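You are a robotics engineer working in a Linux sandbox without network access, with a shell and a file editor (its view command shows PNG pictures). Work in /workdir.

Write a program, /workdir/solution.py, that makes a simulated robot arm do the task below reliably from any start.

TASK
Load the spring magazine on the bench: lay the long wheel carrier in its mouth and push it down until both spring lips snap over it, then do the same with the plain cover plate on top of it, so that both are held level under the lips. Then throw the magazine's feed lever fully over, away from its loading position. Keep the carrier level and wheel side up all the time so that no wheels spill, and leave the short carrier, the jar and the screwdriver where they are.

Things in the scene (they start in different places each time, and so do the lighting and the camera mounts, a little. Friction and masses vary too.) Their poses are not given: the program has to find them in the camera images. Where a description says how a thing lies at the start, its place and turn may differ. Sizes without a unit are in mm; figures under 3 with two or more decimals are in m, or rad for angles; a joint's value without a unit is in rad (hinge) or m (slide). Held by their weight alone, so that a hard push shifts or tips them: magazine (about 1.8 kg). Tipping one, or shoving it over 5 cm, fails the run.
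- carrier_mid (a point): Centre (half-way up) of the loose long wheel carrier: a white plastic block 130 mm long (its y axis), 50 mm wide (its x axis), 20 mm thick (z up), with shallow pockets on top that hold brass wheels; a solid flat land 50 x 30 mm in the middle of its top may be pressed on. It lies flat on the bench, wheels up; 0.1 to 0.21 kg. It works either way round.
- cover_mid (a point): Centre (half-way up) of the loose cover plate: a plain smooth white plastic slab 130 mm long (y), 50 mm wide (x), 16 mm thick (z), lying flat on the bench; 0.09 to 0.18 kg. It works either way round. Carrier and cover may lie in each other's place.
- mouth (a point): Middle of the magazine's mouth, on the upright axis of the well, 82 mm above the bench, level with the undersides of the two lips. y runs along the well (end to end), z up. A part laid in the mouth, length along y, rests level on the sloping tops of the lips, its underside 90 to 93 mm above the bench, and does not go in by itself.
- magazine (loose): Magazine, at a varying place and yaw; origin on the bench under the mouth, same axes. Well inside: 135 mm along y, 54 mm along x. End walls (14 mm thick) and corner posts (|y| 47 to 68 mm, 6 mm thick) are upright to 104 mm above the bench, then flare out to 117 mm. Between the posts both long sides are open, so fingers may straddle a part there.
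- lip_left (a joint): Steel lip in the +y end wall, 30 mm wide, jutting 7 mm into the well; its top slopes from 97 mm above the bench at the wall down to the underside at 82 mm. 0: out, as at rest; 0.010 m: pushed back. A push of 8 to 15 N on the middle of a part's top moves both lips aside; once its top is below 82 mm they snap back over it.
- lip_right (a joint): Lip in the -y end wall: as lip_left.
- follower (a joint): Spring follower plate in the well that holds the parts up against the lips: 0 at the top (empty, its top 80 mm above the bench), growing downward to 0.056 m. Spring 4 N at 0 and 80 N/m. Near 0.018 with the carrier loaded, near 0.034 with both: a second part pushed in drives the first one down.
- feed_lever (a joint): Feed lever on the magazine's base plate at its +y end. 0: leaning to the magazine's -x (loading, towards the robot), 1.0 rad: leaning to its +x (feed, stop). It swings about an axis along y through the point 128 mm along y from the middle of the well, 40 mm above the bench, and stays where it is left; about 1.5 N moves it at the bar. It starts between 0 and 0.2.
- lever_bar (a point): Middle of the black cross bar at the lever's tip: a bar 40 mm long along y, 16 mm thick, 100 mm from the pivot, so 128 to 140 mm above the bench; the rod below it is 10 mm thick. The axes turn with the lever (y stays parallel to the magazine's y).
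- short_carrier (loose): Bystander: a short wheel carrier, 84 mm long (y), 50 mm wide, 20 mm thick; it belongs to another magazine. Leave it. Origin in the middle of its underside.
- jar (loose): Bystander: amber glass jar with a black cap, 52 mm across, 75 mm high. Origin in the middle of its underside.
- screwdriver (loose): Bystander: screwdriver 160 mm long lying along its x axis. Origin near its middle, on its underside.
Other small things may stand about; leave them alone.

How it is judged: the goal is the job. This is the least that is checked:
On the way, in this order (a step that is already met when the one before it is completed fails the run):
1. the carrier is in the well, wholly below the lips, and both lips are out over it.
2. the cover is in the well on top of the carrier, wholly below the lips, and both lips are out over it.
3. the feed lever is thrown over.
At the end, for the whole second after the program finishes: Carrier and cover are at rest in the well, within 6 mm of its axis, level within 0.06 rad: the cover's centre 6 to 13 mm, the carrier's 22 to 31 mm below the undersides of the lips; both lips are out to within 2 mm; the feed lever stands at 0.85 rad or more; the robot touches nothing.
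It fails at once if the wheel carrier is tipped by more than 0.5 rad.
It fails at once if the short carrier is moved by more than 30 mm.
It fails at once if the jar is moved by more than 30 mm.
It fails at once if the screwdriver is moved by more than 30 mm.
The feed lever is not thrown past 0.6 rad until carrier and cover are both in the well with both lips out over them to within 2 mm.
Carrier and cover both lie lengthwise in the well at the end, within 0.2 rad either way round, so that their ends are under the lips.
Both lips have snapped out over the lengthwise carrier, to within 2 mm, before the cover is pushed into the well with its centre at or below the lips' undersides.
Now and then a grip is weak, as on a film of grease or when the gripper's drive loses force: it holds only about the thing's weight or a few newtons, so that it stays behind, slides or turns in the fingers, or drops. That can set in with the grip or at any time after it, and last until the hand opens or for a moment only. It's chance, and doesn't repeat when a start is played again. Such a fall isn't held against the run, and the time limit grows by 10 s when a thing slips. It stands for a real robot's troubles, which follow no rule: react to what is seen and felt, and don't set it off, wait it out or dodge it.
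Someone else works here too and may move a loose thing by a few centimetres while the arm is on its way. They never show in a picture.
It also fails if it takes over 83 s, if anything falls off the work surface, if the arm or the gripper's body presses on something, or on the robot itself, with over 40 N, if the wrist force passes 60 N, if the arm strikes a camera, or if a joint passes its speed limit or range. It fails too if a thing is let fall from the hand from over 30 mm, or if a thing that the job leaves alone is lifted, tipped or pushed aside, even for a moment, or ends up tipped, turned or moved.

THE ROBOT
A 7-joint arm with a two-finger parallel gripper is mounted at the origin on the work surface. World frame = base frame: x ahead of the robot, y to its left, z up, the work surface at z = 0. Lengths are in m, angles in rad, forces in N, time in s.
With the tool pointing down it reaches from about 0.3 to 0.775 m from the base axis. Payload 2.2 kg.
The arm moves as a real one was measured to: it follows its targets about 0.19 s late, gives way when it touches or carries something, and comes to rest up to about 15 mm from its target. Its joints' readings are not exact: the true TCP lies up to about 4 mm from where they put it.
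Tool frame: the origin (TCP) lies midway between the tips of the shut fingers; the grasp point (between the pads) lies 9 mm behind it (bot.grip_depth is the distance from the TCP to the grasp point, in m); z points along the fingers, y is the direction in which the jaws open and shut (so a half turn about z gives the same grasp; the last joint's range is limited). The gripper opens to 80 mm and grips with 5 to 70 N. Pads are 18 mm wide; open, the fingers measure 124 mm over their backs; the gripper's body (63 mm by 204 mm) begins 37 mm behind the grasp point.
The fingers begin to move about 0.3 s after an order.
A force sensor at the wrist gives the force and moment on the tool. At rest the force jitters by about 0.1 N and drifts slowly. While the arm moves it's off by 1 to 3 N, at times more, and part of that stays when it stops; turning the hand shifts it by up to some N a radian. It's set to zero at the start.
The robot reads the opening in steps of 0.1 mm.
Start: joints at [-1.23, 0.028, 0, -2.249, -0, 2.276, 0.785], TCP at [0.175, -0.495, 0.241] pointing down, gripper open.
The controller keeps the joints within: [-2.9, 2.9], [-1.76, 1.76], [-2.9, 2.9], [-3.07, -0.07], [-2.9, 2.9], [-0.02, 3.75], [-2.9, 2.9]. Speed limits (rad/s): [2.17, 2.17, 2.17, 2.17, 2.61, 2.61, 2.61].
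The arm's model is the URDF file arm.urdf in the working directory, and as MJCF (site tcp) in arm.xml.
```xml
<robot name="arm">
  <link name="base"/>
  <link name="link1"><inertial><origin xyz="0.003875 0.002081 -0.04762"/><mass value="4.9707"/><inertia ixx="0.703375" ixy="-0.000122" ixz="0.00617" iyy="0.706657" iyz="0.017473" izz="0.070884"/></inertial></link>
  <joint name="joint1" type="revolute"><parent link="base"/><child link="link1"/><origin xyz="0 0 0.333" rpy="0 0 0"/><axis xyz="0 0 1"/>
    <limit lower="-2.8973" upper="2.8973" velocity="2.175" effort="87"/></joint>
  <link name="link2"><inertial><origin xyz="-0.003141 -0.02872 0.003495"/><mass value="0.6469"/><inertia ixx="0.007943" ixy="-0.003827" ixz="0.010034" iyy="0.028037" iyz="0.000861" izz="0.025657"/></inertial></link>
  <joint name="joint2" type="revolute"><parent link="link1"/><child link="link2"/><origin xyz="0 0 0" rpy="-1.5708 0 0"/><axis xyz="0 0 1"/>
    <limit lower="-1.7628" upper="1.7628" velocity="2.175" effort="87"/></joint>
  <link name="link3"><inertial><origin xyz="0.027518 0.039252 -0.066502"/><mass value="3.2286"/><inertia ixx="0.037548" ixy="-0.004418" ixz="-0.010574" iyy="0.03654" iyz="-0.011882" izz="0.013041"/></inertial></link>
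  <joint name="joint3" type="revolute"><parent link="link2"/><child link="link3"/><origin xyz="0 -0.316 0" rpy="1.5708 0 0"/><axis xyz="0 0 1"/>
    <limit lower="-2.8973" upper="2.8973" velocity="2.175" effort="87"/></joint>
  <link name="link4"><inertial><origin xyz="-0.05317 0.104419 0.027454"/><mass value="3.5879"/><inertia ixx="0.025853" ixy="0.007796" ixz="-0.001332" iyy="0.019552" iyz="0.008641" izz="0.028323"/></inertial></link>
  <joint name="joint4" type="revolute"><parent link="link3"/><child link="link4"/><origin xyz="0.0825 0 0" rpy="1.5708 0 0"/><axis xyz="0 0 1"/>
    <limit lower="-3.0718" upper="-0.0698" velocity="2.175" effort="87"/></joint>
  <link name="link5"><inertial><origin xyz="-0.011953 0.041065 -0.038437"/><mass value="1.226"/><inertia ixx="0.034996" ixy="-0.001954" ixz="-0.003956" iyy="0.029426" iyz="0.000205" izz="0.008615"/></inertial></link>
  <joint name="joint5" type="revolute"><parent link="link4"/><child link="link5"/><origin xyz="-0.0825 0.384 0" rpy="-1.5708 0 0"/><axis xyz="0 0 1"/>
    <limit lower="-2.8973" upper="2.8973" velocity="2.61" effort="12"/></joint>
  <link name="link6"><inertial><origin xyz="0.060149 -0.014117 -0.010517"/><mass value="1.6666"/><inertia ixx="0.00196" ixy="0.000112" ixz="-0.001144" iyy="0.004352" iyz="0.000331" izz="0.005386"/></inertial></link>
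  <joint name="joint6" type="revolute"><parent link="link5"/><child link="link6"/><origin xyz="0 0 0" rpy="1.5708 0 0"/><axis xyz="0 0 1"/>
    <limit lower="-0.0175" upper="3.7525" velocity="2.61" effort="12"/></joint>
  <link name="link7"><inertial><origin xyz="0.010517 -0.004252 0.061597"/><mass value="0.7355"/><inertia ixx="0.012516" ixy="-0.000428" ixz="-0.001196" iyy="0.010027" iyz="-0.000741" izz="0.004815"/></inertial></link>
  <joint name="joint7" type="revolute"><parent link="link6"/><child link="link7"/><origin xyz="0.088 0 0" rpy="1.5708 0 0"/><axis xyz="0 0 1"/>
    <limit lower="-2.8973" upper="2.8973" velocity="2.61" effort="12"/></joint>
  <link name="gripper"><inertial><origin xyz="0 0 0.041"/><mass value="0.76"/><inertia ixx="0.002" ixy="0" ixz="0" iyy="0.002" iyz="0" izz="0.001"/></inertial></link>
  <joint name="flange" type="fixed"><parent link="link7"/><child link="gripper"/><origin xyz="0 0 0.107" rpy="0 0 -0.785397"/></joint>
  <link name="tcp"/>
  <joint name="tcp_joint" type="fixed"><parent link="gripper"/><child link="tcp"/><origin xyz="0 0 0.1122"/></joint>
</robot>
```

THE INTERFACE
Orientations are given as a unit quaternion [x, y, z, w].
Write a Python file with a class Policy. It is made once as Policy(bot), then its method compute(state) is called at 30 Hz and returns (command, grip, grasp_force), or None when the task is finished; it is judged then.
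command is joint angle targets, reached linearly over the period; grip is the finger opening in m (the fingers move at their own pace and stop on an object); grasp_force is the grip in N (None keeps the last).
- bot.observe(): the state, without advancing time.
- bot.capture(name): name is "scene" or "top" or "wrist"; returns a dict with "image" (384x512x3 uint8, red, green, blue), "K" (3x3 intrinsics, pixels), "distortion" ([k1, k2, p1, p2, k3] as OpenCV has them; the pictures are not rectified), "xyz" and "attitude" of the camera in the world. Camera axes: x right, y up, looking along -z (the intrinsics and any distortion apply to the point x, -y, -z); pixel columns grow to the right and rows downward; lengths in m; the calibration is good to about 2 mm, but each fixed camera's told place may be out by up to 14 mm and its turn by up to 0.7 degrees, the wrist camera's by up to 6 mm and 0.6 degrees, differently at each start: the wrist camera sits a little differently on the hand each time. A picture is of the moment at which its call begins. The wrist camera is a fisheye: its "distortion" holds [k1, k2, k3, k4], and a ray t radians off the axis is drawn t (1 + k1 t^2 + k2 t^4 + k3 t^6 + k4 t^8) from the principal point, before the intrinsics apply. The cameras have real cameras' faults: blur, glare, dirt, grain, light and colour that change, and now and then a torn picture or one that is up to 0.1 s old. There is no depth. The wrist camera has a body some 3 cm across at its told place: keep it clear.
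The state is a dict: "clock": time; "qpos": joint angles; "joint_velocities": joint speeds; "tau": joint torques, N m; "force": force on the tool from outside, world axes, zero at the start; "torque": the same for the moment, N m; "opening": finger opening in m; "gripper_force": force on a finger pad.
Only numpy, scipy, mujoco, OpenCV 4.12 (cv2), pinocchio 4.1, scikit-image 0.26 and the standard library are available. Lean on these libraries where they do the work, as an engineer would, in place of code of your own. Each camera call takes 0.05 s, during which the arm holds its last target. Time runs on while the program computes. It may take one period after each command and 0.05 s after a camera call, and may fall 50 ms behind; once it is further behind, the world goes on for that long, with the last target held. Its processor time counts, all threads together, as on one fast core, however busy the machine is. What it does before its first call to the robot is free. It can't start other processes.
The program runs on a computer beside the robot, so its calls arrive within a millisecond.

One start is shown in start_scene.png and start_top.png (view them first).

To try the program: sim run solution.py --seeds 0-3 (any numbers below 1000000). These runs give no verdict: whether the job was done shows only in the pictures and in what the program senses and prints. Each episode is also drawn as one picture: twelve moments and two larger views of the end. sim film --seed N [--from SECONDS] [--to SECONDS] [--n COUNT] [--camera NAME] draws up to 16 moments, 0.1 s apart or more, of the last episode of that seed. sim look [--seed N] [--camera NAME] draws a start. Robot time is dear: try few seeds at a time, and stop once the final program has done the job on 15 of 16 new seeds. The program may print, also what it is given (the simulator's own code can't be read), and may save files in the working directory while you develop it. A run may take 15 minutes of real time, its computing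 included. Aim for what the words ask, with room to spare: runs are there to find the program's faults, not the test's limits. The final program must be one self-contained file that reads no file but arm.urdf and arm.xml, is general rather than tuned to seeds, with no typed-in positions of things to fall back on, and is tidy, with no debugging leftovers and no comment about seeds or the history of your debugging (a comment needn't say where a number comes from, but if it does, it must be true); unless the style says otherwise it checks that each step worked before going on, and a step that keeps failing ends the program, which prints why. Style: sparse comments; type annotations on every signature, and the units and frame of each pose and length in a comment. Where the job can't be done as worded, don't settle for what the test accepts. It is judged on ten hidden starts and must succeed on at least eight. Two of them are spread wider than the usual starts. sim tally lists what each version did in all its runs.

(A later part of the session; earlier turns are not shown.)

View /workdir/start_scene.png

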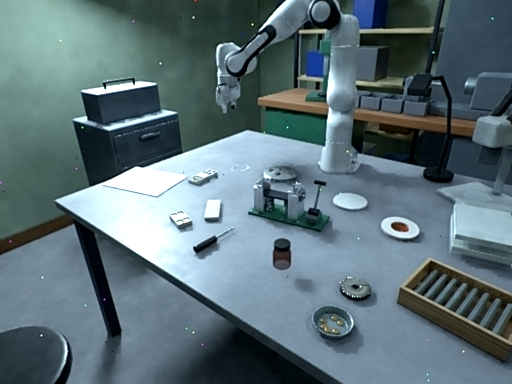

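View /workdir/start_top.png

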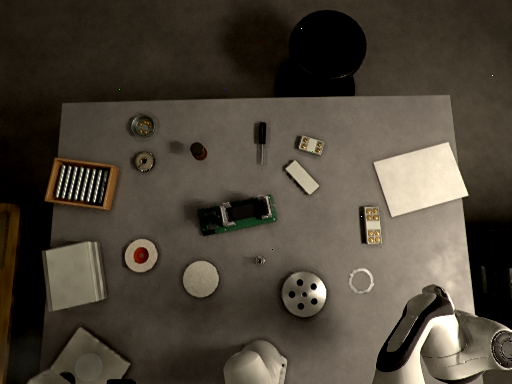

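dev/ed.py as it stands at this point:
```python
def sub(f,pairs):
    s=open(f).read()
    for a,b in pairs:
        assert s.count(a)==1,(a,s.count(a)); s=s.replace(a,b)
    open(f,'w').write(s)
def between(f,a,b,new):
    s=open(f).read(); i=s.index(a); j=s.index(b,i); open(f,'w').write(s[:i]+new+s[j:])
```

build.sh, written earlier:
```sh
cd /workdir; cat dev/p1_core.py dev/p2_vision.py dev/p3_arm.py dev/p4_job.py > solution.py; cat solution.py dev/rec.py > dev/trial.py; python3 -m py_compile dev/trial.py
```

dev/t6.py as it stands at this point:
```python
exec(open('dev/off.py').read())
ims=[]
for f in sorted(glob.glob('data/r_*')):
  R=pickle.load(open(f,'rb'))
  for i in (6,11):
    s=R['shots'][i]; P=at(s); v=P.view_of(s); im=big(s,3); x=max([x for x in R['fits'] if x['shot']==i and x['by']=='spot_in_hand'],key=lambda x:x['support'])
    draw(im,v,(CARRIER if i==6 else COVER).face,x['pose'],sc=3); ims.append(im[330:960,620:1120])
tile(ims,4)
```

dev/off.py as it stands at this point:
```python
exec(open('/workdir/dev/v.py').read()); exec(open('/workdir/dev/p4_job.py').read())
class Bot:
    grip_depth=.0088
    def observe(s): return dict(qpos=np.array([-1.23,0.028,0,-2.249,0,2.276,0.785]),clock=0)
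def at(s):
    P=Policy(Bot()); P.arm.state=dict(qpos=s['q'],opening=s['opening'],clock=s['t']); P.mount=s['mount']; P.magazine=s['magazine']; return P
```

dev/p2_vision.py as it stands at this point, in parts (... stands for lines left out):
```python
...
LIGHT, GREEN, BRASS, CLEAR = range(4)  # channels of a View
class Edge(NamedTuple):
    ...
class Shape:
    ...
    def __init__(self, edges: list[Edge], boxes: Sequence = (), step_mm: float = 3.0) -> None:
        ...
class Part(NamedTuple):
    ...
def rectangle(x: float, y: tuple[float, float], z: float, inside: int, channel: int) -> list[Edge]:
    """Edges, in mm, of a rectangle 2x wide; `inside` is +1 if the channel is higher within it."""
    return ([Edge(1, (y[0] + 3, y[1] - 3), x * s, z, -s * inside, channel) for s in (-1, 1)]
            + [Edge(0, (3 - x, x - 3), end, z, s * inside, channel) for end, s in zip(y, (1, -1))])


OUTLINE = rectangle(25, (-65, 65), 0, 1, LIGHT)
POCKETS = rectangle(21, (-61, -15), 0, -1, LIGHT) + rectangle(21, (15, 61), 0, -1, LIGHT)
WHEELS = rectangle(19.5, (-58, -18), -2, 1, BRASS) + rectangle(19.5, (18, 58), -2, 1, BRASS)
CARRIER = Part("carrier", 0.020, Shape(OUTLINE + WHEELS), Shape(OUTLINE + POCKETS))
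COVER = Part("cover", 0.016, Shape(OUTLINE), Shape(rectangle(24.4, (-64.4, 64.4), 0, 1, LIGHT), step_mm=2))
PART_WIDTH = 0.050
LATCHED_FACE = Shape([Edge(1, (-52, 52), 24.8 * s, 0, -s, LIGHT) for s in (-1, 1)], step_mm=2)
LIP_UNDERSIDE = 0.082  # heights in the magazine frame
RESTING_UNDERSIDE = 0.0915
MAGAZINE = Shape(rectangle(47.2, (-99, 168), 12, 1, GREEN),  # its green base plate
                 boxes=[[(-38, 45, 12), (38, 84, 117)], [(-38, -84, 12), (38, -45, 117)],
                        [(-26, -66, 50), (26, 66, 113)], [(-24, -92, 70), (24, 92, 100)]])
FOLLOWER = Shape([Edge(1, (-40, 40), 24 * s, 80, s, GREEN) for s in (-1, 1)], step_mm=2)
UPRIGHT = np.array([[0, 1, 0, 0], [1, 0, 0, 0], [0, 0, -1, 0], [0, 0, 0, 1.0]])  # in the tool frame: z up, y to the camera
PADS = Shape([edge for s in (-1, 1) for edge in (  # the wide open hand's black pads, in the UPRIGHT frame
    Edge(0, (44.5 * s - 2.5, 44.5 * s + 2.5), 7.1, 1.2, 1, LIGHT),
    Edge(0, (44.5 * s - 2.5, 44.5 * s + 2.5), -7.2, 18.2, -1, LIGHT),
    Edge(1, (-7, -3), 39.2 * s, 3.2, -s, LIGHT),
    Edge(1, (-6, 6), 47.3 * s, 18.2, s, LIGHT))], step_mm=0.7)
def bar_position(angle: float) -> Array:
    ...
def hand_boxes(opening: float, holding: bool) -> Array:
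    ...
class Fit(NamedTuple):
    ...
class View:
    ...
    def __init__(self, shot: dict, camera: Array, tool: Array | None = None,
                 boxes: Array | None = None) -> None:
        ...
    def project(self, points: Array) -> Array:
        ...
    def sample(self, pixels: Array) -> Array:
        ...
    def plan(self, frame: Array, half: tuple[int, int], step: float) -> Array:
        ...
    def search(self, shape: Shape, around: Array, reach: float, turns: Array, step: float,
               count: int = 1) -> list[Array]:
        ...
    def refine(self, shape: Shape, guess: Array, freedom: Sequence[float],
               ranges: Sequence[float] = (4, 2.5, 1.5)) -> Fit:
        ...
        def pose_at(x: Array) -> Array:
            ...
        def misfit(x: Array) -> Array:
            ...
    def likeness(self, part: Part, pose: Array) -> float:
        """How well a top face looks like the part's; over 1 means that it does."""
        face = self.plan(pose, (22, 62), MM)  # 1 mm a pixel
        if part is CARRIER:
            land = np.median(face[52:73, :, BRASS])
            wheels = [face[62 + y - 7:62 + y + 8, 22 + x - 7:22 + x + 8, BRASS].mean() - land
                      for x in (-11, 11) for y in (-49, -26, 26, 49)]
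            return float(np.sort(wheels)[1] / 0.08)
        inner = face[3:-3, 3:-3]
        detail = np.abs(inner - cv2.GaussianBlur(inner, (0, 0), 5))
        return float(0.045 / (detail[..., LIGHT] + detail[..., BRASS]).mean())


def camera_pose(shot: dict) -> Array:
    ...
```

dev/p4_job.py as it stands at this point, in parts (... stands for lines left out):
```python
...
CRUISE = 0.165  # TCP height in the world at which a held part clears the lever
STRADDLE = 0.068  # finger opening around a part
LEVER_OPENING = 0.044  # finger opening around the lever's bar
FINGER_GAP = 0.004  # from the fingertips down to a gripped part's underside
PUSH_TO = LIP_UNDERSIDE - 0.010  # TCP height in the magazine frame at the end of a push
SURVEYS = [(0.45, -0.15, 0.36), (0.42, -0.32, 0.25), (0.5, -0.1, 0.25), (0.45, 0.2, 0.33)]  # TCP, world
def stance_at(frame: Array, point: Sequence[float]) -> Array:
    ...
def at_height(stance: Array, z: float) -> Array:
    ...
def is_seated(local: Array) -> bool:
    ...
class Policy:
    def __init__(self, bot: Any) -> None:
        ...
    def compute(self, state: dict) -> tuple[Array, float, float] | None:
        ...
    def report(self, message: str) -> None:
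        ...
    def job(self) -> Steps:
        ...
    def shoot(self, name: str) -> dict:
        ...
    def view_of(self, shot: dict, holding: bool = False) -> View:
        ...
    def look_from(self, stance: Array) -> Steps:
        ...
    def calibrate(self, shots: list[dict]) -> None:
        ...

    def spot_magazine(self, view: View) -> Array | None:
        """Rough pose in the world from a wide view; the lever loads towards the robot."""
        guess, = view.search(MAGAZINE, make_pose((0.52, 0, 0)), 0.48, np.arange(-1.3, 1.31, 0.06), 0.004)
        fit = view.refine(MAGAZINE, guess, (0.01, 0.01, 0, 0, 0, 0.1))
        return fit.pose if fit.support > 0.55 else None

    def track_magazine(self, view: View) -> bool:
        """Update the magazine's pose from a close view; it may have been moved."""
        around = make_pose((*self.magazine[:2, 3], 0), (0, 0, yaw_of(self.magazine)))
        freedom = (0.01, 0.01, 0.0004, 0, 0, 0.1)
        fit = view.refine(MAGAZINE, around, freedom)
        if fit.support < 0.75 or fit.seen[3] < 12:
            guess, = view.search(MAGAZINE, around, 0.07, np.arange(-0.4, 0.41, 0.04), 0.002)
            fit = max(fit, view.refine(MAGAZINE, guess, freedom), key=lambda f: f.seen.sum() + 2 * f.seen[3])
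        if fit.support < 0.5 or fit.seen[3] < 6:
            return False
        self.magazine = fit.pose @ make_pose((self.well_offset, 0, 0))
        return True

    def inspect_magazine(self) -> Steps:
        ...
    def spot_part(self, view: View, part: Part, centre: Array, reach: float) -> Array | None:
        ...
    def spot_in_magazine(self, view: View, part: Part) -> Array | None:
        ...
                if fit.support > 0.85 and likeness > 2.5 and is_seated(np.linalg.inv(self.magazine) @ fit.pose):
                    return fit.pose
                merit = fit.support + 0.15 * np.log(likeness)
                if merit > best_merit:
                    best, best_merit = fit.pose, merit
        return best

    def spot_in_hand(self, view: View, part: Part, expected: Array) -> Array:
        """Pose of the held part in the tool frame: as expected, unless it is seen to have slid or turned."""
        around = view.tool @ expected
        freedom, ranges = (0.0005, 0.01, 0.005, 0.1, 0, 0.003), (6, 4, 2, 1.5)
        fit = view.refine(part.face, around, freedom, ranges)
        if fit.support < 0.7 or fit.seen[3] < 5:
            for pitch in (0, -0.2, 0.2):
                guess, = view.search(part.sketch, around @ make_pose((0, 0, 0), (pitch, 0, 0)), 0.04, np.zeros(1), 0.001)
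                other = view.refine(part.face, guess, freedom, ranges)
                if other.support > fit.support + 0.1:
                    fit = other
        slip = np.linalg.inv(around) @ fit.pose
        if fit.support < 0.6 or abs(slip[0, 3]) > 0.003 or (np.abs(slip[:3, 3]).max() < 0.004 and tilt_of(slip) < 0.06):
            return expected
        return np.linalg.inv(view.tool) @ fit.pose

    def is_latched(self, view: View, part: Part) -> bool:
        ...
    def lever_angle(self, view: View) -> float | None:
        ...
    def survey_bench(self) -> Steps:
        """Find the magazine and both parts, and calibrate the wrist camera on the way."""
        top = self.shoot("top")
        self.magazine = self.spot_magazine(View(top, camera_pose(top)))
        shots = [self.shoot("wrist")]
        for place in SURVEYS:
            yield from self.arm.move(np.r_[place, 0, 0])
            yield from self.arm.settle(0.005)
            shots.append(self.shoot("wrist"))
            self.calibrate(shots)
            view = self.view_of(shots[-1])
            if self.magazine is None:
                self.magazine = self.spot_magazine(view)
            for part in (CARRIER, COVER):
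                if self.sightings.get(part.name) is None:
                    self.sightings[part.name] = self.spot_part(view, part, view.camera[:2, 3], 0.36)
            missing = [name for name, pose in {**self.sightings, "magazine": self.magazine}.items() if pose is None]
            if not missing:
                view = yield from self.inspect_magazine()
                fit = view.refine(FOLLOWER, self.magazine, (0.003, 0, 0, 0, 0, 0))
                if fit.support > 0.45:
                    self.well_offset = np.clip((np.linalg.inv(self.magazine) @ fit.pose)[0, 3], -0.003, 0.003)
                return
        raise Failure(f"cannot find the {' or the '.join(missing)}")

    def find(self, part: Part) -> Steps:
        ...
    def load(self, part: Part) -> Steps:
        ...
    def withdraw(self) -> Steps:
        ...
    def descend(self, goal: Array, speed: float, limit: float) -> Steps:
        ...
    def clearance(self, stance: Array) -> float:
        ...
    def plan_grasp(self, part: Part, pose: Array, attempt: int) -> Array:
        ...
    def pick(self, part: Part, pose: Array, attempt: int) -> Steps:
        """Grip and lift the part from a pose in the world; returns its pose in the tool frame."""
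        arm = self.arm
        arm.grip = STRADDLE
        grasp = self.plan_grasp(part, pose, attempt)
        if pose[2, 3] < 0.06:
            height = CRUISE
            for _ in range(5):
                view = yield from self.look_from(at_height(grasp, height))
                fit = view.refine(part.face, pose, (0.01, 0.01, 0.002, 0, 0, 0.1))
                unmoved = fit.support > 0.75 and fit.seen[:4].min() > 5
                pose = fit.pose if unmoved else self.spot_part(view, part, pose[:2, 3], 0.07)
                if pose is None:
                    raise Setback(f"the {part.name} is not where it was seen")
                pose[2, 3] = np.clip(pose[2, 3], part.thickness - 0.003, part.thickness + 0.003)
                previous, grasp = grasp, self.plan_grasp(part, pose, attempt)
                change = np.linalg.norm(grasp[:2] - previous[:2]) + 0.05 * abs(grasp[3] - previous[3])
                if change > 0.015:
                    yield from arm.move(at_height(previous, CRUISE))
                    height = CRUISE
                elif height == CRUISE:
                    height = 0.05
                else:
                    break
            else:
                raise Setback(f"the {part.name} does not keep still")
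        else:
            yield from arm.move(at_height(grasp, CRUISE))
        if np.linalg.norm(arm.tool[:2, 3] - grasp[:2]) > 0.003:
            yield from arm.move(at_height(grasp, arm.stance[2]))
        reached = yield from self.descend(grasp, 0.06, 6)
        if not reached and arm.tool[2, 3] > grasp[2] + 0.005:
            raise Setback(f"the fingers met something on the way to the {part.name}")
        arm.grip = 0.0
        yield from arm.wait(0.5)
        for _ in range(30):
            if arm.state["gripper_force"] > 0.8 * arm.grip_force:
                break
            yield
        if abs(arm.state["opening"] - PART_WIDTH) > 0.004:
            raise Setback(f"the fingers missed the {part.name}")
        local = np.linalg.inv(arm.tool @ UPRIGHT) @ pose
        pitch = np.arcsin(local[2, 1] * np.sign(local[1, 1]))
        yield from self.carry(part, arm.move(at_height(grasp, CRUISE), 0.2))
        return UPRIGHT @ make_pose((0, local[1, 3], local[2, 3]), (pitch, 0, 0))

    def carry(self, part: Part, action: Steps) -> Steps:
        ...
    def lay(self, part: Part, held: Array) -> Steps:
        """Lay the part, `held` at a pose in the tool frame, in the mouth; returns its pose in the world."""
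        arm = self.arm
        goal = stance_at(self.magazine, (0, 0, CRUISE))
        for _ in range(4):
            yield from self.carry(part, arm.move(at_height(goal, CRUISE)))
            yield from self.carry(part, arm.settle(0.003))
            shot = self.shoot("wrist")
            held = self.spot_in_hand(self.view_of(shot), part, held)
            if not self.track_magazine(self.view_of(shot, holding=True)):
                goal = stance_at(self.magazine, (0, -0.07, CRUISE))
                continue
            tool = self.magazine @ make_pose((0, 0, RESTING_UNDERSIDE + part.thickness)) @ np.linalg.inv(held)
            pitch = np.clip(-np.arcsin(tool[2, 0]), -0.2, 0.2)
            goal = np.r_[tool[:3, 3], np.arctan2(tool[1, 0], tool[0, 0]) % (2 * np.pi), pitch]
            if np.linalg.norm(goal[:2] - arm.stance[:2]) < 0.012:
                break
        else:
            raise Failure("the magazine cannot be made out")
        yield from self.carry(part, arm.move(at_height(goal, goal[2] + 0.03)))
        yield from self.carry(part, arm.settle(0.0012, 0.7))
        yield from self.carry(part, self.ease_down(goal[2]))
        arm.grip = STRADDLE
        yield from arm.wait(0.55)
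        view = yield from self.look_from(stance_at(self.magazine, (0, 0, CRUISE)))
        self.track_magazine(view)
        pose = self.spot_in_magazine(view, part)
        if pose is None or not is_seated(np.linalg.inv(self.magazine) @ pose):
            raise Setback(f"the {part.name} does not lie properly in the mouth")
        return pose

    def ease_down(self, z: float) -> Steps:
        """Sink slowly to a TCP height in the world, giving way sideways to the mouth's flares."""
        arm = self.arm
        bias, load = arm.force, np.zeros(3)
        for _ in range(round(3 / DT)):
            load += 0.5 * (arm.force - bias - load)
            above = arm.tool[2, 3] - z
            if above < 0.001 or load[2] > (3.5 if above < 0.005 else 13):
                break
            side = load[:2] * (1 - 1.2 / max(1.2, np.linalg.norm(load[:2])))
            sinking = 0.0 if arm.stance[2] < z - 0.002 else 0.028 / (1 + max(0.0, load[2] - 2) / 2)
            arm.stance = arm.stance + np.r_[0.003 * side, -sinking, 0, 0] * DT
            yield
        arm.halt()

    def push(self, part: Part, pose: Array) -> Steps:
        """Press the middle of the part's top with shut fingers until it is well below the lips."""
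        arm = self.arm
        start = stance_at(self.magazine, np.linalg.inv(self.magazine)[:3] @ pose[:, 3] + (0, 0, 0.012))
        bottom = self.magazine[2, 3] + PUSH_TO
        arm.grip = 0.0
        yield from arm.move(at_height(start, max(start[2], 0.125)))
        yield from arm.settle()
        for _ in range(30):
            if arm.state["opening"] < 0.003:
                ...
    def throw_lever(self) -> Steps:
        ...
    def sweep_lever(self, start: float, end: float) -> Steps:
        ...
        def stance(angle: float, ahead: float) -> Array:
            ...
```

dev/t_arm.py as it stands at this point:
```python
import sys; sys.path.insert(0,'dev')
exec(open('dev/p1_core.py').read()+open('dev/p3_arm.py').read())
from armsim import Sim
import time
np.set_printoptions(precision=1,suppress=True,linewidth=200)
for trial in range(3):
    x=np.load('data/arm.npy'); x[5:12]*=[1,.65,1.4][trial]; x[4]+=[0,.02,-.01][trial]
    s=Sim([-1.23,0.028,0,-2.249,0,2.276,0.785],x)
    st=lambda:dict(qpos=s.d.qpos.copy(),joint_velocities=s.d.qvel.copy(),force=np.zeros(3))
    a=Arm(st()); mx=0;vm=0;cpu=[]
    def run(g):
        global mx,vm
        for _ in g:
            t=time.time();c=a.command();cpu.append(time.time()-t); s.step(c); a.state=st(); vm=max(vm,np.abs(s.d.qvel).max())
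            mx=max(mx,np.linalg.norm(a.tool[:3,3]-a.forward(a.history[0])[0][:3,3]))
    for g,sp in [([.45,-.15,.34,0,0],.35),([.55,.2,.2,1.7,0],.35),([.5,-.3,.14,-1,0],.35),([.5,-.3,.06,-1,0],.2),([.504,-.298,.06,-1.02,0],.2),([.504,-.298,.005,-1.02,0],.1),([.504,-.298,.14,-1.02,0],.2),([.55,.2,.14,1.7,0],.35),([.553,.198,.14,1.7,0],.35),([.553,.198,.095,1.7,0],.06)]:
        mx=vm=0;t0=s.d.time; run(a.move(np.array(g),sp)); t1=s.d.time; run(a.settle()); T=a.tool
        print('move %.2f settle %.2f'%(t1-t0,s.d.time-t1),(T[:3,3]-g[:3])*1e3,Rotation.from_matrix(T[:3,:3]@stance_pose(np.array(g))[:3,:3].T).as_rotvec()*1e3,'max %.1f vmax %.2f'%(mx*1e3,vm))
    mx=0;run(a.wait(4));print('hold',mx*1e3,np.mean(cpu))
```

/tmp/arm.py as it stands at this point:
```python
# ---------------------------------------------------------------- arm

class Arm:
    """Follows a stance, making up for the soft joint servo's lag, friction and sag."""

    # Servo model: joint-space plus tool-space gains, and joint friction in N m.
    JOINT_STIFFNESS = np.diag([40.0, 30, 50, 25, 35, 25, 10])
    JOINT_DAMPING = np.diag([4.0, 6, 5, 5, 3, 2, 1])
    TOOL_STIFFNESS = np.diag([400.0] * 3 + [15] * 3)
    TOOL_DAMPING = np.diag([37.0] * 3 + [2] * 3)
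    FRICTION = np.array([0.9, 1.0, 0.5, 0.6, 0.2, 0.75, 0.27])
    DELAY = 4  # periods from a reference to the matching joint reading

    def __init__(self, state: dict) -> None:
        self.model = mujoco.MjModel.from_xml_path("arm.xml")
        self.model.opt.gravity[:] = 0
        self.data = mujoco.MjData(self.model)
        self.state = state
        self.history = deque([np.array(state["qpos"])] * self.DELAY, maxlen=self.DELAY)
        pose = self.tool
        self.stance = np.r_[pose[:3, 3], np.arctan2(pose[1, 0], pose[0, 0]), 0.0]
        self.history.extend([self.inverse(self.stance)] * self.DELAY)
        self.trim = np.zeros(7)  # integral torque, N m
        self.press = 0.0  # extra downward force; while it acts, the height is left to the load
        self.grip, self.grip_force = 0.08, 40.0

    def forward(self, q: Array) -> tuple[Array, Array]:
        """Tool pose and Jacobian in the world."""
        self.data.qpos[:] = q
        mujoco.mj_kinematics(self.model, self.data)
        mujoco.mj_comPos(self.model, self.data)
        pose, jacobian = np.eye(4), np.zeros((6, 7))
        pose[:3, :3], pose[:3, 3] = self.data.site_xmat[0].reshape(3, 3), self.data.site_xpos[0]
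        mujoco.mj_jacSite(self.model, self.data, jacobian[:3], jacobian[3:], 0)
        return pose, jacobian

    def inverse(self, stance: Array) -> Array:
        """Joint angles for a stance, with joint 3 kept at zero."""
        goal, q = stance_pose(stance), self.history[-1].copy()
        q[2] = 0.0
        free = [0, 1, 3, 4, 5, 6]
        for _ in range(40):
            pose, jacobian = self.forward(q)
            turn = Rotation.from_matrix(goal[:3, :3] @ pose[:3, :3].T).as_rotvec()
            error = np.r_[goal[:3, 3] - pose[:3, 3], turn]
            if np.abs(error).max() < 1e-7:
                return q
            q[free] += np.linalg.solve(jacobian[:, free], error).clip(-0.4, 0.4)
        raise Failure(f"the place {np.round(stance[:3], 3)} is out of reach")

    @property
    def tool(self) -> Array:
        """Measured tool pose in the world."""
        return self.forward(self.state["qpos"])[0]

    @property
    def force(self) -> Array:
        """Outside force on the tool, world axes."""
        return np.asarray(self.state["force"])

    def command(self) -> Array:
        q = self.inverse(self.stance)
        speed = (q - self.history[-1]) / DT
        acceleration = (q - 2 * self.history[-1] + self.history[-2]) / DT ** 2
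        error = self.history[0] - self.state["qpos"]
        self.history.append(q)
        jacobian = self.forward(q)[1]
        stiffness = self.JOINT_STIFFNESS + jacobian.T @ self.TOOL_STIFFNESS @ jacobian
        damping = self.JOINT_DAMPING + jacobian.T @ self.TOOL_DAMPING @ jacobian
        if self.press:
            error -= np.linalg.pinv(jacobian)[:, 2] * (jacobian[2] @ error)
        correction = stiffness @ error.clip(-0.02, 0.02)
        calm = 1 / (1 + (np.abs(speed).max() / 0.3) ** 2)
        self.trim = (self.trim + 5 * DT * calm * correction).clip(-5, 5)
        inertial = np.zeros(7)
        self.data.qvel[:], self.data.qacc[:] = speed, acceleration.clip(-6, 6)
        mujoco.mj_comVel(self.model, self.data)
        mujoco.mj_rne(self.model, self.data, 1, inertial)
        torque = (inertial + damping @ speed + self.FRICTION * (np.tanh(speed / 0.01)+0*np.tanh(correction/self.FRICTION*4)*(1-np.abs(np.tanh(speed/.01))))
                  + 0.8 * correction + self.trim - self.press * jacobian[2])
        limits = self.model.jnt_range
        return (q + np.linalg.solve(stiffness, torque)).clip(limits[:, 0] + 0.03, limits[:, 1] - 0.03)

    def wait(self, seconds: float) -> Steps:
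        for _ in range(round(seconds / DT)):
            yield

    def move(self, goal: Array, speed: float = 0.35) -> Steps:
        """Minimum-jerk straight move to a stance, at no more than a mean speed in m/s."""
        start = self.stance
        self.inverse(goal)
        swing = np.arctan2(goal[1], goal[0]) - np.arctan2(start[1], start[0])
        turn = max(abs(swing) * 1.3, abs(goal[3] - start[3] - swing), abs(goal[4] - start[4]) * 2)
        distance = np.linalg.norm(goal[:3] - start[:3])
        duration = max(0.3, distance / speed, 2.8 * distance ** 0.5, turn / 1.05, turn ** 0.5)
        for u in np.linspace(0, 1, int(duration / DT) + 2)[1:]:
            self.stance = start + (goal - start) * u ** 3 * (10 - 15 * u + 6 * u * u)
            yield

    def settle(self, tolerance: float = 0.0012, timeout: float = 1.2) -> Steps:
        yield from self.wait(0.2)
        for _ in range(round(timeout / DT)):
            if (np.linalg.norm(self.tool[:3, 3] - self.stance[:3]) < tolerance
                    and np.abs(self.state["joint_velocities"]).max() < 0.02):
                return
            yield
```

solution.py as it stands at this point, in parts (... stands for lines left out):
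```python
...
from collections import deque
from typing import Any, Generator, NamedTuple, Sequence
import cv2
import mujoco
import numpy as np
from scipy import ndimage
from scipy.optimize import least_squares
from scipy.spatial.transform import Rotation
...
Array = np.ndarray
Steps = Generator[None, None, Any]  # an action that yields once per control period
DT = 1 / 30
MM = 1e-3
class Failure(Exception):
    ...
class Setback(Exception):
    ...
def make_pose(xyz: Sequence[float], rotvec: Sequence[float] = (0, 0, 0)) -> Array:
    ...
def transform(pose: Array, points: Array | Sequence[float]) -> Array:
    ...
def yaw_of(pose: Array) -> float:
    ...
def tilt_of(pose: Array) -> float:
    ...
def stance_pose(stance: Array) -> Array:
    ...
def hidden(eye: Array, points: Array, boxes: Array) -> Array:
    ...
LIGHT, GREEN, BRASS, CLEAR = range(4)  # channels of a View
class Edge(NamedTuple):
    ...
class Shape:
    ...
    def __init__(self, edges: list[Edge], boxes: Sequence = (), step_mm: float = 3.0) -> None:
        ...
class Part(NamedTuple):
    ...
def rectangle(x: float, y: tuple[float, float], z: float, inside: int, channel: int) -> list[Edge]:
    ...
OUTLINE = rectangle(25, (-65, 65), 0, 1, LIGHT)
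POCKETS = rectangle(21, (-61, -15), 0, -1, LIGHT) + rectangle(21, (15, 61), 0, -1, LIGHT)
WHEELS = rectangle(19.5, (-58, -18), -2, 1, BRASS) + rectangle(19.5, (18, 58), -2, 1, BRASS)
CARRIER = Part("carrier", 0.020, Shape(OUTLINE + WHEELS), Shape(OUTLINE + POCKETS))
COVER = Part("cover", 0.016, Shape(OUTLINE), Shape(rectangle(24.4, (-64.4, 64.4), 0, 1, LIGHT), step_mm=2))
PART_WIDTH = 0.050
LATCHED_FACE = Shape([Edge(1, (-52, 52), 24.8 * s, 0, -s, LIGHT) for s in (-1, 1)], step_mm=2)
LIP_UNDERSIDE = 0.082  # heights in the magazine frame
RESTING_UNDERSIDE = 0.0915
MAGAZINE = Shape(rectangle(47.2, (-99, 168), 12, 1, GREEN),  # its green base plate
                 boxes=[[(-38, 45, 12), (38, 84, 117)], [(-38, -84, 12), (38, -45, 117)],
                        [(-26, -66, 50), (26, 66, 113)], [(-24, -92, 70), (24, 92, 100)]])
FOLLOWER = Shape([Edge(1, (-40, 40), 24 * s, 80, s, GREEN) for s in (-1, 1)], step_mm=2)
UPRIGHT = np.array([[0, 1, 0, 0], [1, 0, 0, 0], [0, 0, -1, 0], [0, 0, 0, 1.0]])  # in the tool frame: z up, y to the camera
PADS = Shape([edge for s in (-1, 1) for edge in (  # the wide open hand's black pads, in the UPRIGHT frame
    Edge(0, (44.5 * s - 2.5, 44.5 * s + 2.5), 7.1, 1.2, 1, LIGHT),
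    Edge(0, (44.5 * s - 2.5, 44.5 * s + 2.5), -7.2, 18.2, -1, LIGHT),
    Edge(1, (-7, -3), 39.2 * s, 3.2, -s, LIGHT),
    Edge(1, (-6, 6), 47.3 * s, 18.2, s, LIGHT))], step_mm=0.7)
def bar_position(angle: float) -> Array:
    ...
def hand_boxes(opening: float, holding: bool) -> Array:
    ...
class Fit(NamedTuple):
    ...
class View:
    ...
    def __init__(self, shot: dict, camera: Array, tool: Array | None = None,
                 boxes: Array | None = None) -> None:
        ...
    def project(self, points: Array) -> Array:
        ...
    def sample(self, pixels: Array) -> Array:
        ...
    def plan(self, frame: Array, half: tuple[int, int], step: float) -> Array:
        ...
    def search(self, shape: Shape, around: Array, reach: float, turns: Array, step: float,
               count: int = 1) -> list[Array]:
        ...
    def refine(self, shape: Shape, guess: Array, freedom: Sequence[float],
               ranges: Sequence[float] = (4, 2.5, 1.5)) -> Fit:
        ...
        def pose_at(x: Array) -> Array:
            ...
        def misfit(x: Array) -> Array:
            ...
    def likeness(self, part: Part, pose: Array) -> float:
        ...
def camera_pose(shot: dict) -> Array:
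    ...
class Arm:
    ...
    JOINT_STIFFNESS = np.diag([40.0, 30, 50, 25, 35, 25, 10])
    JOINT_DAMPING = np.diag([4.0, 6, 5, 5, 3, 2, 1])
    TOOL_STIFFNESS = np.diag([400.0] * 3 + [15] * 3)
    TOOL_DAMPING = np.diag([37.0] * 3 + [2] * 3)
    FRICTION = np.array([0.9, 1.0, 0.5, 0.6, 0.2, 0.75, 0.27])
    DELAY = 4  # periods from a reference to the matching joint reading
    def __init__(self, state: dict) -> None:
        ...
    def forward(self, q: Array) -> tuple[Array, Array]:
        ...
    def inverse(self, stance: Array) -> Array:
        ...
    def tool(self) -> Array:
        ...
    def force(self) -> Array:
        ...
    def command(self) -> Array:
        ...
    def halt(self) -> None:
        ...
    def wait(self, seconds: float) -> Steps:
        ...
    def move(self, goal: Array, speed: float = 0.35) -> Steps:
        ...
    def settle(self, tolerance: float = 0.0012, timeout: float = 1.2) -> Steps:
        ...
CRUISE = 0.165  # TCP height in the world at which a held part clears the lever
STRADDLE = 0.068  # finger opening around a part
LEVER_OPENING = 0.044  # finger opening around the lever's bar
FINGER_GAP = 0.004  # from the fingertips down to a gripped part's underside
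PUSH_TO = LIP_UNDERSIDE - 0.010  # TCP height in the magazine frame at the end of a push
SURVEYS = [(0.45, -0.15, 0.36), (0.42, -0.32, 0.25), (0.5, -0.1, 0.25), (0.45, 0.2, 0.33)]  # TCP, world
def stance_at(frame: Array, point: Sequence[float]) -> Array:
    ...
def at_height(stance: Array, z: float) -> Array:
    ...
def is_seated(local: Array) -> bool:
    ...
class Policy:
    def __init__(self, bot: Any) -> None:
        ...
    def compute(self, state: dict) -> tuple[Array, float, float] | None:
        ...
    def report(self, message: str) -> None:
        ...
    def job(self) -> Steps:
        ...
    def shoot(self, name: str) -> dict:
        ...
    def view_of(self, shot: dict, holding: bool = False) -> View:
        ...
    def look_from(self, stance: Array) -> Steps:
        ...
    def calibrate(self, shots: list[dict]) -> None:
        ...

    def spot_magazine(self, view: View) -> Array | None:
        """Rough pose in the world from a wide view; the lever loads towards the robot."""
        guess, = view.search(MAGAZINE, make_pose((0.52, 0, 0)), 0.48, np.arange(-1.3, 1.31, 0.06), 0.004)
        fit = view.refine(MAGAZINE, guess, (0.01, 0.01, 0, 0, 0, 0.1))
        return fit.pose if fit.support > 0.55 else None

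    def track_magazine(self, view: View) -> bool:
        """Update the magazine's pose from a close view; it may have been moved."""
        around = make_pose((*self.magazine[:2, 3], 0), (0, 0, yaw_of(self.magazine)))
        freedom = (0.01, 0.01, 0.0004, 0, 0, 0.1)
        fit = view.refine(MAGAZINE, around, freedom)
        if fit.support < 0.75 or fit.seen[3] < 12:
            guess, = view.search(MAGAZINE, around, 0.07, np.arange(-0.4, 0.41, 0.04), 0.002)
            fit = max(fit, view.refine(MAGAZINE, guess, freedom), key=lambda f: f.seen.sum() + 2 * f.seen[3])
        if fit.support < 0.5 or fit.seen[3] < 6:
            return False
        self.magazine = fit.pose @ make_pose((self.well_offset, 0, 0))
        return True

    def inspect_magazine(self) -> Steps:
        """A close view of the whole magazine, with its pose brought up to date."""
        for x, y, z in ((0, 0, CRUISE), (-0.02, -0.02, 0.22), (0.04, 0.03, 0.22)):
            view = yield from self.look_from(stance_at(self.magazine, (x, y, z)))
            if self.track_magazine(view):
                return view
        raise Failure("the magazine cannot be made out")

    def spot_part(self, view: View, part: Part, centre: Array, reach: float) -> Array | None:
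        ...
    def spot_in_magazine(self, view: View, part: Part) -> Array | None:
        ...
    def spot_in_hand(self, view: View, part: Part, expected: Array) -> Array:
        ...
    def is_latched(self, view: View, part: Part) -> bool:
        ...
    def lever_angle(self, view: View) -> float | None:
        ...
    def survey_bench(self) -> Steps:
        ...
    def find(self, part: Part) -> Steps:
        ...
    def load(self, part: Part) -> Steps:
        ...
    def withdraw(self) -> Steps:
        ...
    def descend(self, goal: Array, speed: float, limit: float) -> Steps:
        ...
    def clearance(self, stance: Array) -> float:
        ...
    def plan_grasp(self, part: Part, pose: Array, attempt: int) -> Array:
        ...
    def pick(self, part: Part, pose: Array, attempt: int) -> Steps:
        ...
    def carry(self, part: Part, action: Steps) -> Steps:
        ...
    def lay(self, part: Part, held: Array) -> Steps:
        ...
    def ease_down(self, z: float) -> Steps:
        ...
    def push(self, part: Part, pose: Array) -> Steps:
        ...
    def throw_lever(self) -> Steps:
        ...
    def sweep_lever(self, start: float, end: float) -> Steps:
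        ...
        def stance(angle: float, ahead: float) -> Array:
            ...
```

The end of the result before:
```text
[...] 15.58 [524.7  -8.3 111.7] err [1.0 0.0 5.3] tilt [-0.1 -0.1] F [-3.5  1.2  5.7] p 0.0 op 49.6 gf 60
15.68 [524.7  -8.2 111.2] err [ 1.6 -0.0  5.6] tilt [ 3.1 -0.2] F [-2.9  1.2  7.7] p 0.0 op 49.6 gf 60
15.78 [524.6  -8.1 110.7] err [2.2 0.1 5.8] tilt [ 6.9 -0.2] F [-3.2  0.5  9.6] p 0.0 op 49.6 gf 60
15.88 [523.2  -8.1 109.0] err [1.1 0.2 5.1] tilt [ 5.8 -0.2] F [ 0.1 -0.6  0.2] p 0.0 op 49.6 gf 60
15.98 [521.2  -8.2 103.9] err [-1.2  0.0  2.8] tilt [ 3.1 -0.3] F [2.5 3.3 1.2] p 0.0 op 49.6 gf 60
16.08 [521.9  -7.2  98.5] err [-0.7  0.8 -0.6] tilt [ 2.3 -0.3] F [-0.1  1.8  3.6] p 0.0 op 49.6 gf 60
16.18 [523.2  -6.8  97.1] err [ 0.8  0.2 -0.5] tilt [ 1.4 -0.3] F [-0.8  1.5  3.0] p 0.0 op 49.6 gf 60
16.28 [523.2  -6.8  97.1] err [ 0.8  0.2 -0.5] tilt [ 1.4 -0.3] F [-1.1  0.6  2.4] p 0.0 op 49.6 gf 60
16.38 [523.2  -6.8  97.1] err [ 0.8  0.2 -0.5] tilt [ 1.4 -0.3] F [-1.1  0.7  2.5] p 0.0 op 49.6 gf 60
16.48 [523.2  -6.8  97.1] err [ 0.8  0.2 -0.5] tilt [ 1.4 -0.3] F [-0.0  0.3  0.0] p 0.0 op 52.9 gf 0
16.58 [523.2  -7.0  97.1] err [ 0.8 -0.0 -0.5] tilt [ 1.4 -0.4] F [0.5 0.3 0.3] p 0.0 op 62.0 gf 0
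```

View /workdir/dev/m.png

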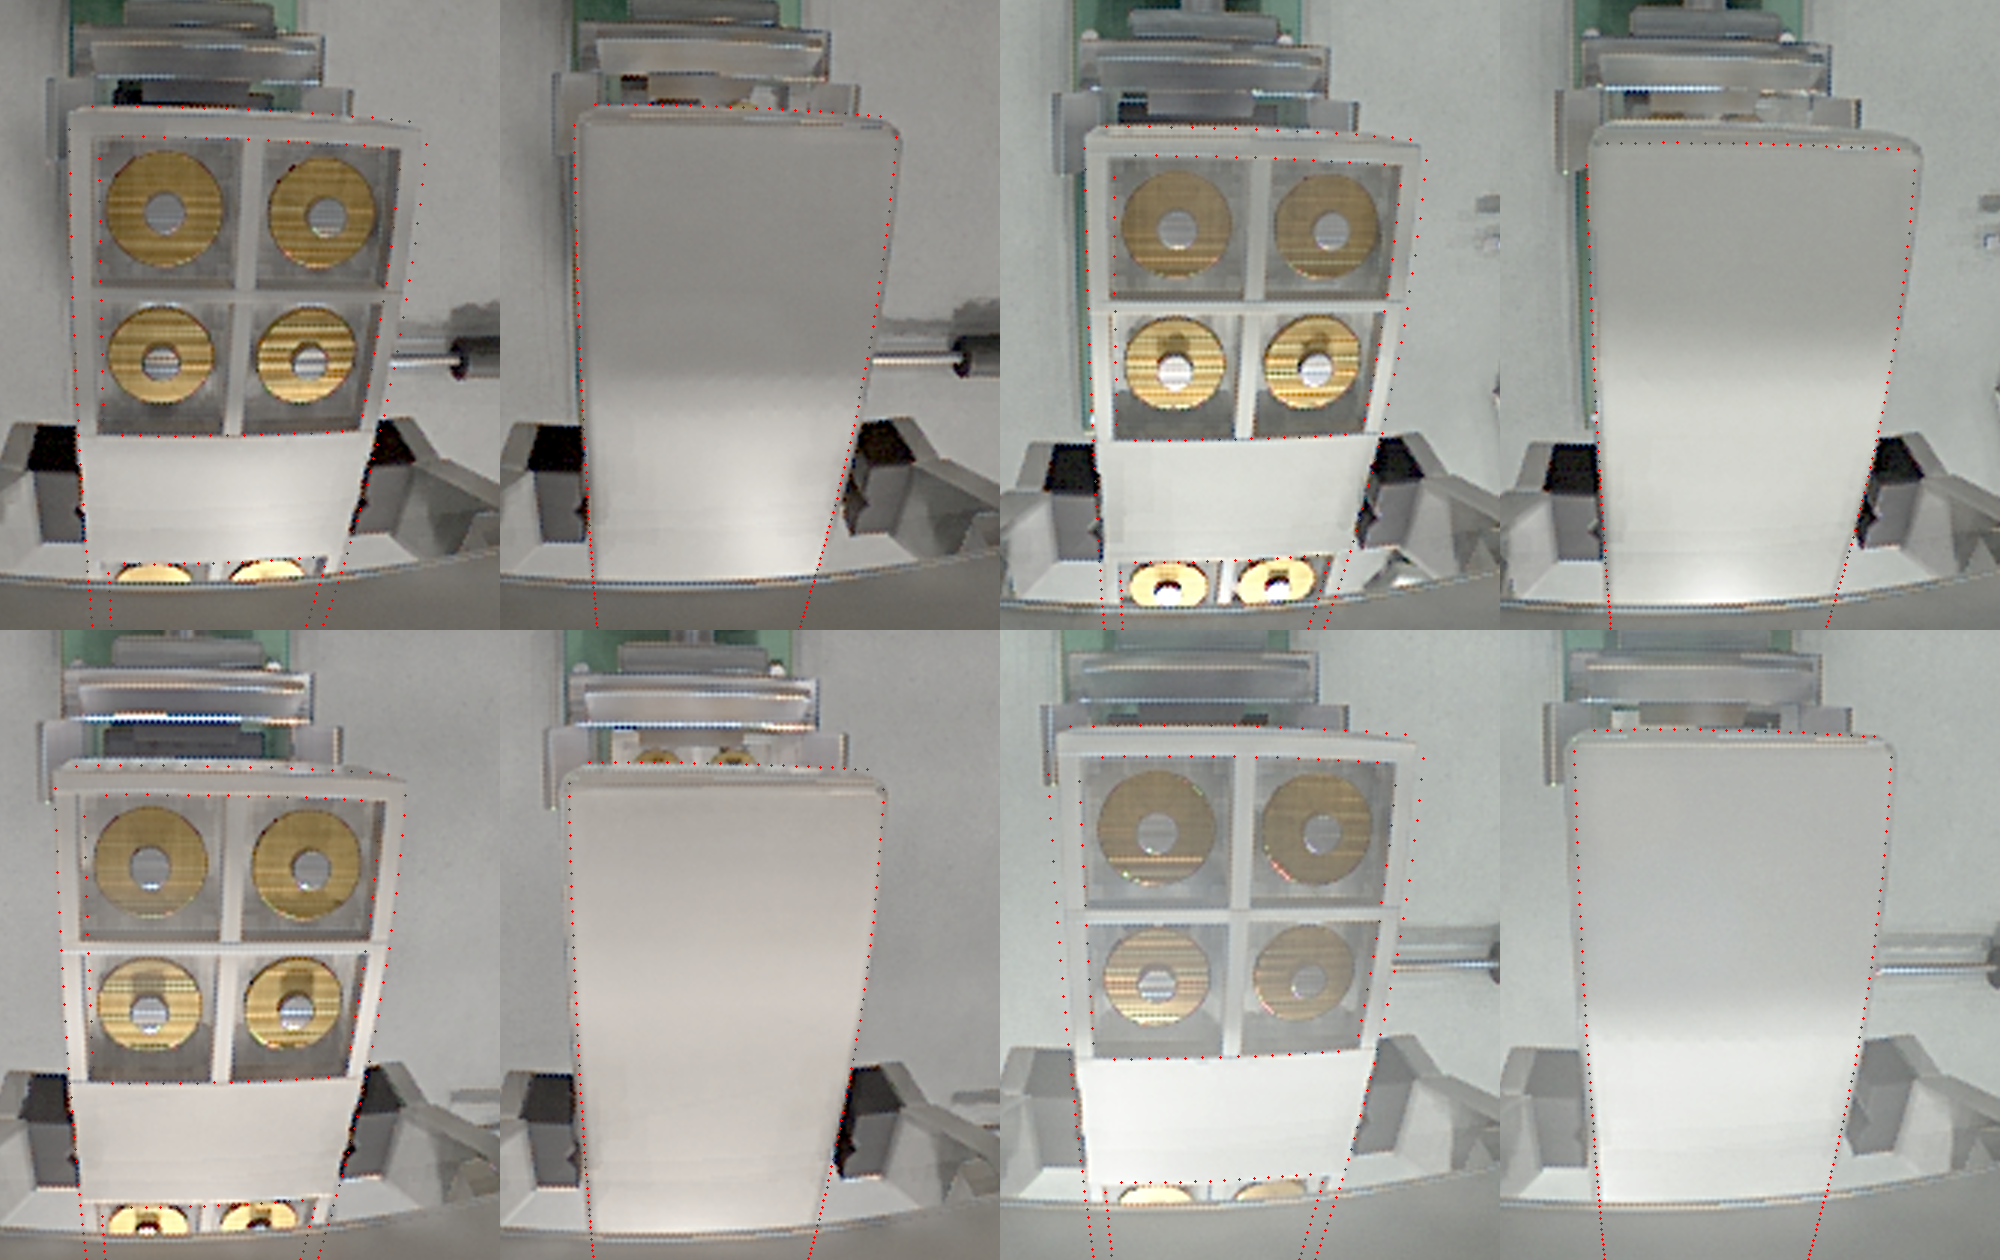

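```bash
cd /workdir; cat > dev/t7.py <<'E'
exec(open('dev/off.py').read())
for f in sorted(glob.glob('data/r_*')):
  R=pickle.load(open(f,'rb'))
  last={x['shot']:x['pose'] for x in R['fits'] if x['by']=='track_magazine'}
  print(f,[ (i,np.round((np.linalg.inv(last[3])@T)[:2,3]*1e3,1).tolist(),round(yaw_of(np.linalg.inv(last[3])@T)*1e3)) for i,T in last.items()])
  for i in (5,7):
    s=R['shots'][i]; v=at(s).view_of(s); T=[x['pose'] for x in R['fits'] if x['shot']==i and x['name']=='carrier'][0]; rows=[]
    for cx in(-11.2,11.2):
      for cy in(-49.5,-26.5,26.5,49.5):
        o=[]
        for ax,sg in((1,-1),(1,1),(0,-1),(0,1)):
            c=(cx,cy); e=Edge(ax,(c[ax]-2,c[ax]+2),c[1-ax]+sg*7.7,-3,-sg,BRASS); fr=[0]*6; fr[1-ax]=.02
            fit=v.refine(Shape([e],step_mm=.2),T,fr,(4,2)); o.append((np.linalg.inv(T)@fit.pose)[1-ax,3]*1e3)
        rows.append([(o[0]+o[1])/2,(o[2]+o[3])/2,(o[1]-o[0])/2,(o[3]-o[2])/2])
    r=np.array(rows); print(' dx',r[:,0],'dy',r[:,1],'dr',r[:,2:].mean(0))
E
python3 dev/t7.py
```

```text
data/r_216087930.pkl [(3, [0.0, 0.0], 0), (6, [0.7, -0.4], 7), (7, [0.1, -0.2], 2), (8, [-0.0, -0.2], 2), (11, [1.3, -0.5], 12), (12, [0.0, -0.2], 2), (13, [-0.2, -0.3], 2), (14, [0.4, -0.0], 3), (15, [0.7, 0.2], 4)]
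 dx [-1.11 -0.59 -0.8  -0.53  0.1   0.2   0.32  0.24] dy [-1.68  0.49  0.96  0.81 -0.99 -0.61  1.2   1.58] dr [0.53 0.67]
 dx [ 0.06 -0.22 -0.1  -0.17  1.29  0.49  0.37  0.21] dy [-2.92 -0.16  0.71  1.21 -2.57 -0.39  0.22  1.57] dr [0.56 0.87]
data/r_216088192.pkl [(3, [0.0, 0.0], 0), (6, [1.2, -0.5], 8), (7, [0.1, -0.2], 2), (8, [0.1, -0.1], 2), (11, [0.6, -0.4], 5), (12, [0.1, -0.2], 1), (13, [0.2, -0.3], 1), (14, [0.9, -0.2], 2), (15, [0.8, 0.0], 1)]
 dx [-0.24 -0.7  -0.46 -0.28  0.29  0.31  0.11  0.24] dy [-0.55 -0.63  1.37 -1.19 -1.36 -0.51  0.13  3.5 ] dr [0.69 1.08]
 dx [-0.67 -0.49 -0.33 -0.09 -0.16  0.25  0.56  0.72] dy [-0.72  0.26  0.59  1.7  -1.21 -0.7   1.52  0.77] dr [0.5  0.84]
data/r_216089644.pkl [(3, [0.0, 0.0], 0), (6, [0.6, 0.1], 4), (7, [0.0, 0.3], -1), (8, [-0.0, 0.2], 0), (11, [0.2, 0.3], 2), (12, [-0.0, 0.4], -1), (13, [-0.0, 0.2], -1), (14, [0.4, 0.6], -1), (15, [0.6, 0.9], -3)]
 dx [-0.23 -0.7  -0.75 -0.66 -0.26  0.51 -0.05 -0.23] dy [-0.76 -0.87  0.04  1.17 -0.49 -1.09 -0.37  3.43] dr [0.61 0.72]
 dx [-0.48 -0.67 -0.39 -0.03  0.01  0.08  0.62  0.52] dy [-0.65 -0.31  0.61  1.91 -1.01 -1.38  0.94  0.86] dr [0.25 0.89]
data/r_216091282.pkl [(3, [0.0, 0.0], 0), (6, [0.4, 0.3], 0), (7, [0.1, 0.5], 0), (8, [-0.0, 0.3], 0), (11, [-0.0, 0.0], -1), (12, [0.1, 0.5], -2), (13, [0.1, 0.4], 0), (14, [0.1, 0.9], -4), (15, [0.5, 0.9], -7)]
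 dx [-0.7  -0.48 -0.75 -0.33  0.75  0.48  0.41 -0.25] dy [-1.1  -1.11 -0.42  0.29 -0.93 -1.44 -0.27  0.92] dr [0.13 0.01]
 dx [-0.85 -0.64 -0.7  -0.87 -0.04 -0.08  0.57  0.07] dy [-1.19 -0.02  0.99  0.98 -1.2   0.04  1.04  1.21] dr [0.19 0.53]
```

```bash
cd /workdir; python3 - <<'E'
import sys; sys.path.insert(0,'dev')
from ed import *
V='dev/p2_vision.py'; J='dev/p4_job.py'
between(V,'WHEELS = rect','COVER = Part','''WHEEL_BLOCKS = rectangle(19.5, (-58, -18), -2, 1, BRASS) + rectangle(19.5, (18, 58), -2, 1, BRASS)
WHEELS = [(x, y) for x in (-11.5, 11.5) for y in (-50.5, -27, 27, 50.5)]  # centres in the part frame, mm
RIMS = [Edge(axis, (centre[axis] - 1.5, centre[axis] + 1.5), centre[1 - axis] + 8 * s, -3, -s, BRASS)
        for centre in WHEELS for axis in (0, 1) for s in (-1, 1)]
CARRIER = Part("carrier", 0.020, Shape(OUTLINE + WHEEL_BLOCKS), Shape(OUTLINE + POCKETS + RIMS))
''')
between(V,"            wheels = [face[","            return float(np.sort",'''            wheels = [cv2.getRectSubPix(face[..., BRASS].copy(), (15, 15), (22 + x, 62 + y)).mean() - land
                      for x, y in WHEELS]
''')
between(J,"    def ease_down","    def push(",'''    def ease_down(self, z: float) -> Steps:
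        """Sink slowly to a TCP height in the world, stepping aside from any flare that catches the part."""
        arm = self.arm
        bias, load, catches = arm.force, np.zeros(3), 0
        for _ in range(round(4 / DT)):
            load += 0.6 * (arm.force - bias - load)
            above = arm.tool[2, 3] - z
            if above < 0.001 or (load[2] > 3 and (above < 0.007 or catches == 5)):
                break
            if load[2] > 3:
                arm.halt()
                aside = load[:2] / max(1.0, np.linalg.norm(load[:2]))
                yield from arm.move(arm.stance + np.r_[0.002 * aside, 0.004, 0, 0])
                yield from arm.settle(0.0008, 0.6)
                load, catches = np.zeros(3), catches + 1
            arm.stance = at_height(arm.stance, max(z - 0.002, arm.stance[2] - 0.025 * DT))
            yield
        arm.halt()

''')
sub(J,[
("    def track_magazine(self, view: View) -> bool:\n        \"\"\"Update the magazine's pose from a close view; it may have been moved.\"\"\"",
 "    def track_magazine(self, view: View, slack: float = 0.0) -> bool:\n        \"\"\"Update the magazine's pose from a close view, if that shifts the well's ends by over `slack`.\"\"\""),
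("        self.magazine = fit.pose @ make_pose((self.well_offset, 0, 0))\n","""        pose, ends = fit.pose @ make_pose((self.well_offset, 0, 0)), [(0, -0.065, 0), (0, 0.065, 0)]
        if np.linalg.norm((transform(pose, ends) - transform(self.magazine, ends))[:, :2], axis=1).max() >= slack:
            self.magazine = pose
"""),
("self.track_magazine(self.view_of(shot, holding=True))","self.track_magazine(self.view_of(shot, holding=True), slack=0.004)"),
("-0.003, 0.003)\n","-0.003, 0.003)\n                    self.magazine = self.magazine @ make_pose((self.well_offset, 0, 0))\n"),
("fit.seen[:4].min() > 5","fit.seen[2:4].min() + fit.seen[4:].sum() / 20 > 5"),
])
sub('dev/p3_arm.py',[("""            if (np.linalg.norm(self.tool[:3, 3] - self.stance[:3]) < tolerance
                    and np.abs""","""            error = np.linalg.inv(stance_pose(self.stance)) @ self.tool
            if (np.linalg.norm(error[:3, 3]) < tolerance and abs(yaw_of(error)) * 0.2 < tolerance
                    and np.abs""")])
E
bash dev/build.sh; cat > dev/t8.py <<'E'
exec(open('dev/off.py').read())
for f in sorted(glob.glob('data/r_*'))+sorted(glob.glob('data/old/r_*')):
  R=pickle.load(open(f,'rb')); done=set(); print(f)
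  for x in R['fits']:
    i=x['shot']
    if i in done or x['name']!='carrier': continue
    done.add(i); s=R['shots'][i]; P=at(s); v=P.view_of(s); t=time.process_time()
    if x['by']=='spot_in_hand':
        fit=v.refine(CARRIER.face,x['guess'],(0.0005, 0.01, 0.005, 0.1, 0, 0.003), (6, 4, 2, 1.5)); e=UPRIGHT@make_pose((0,0,.016)); print(' hand',desc(np.linalg.inv(v.tool@UPRIGHT)@fit.pose),'%.2f'%fit.support,fit.seen[:4])
        for off,pit in((.02,0),(0,.25),(-.01,-.15)): print('      ',desc(UPRIGHT@P.spot_in_hand(v,CARRIER,e@make_pose((0,off,0),(pit,0,0)))))
    elif x['by']=='pick':
        fit=v.refine(CARRIER.face,x['guess'],(0.01, 0.01, 0.002, 0, 0, 0.1)); print(' pick',desc(fit.pose),'%.2f'%fit.support,v.likeness(CARRIER,fit.pose))
    elif i==2:
        P.calibrate(R['shots'][1:3]); v=P.view_of(s); T=P.spot_part(v,CARRIER,v.camera[:2,3],.36); print(' survey',desc(T),v.refine(CARRIER.face,T,(0.01, 0.01, 0.001, 0, 0, 0.1)).support)
E
python3 dev/t8.py
```

```text
data/r_216087930.pkl
Traceback (most recent call last):
  File "/workdir/dev/t8.py", line 14, in <module>
    P.calibrate(R['shots'][1:3]); v=P.view_of(s); T=P.spot_part(v,CARRIER,v.camera[:2,3],.36); print(' survey',desc(T),v.refine(CARRIER.face,T,(0.01, 0.01, 0.001, 0, 0, 0.1)).support)
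                                                                                                               ~~~~^^^
  File "<string>", line 10, in desc
TypeError: 'NoneType' object is not subscriptable
```

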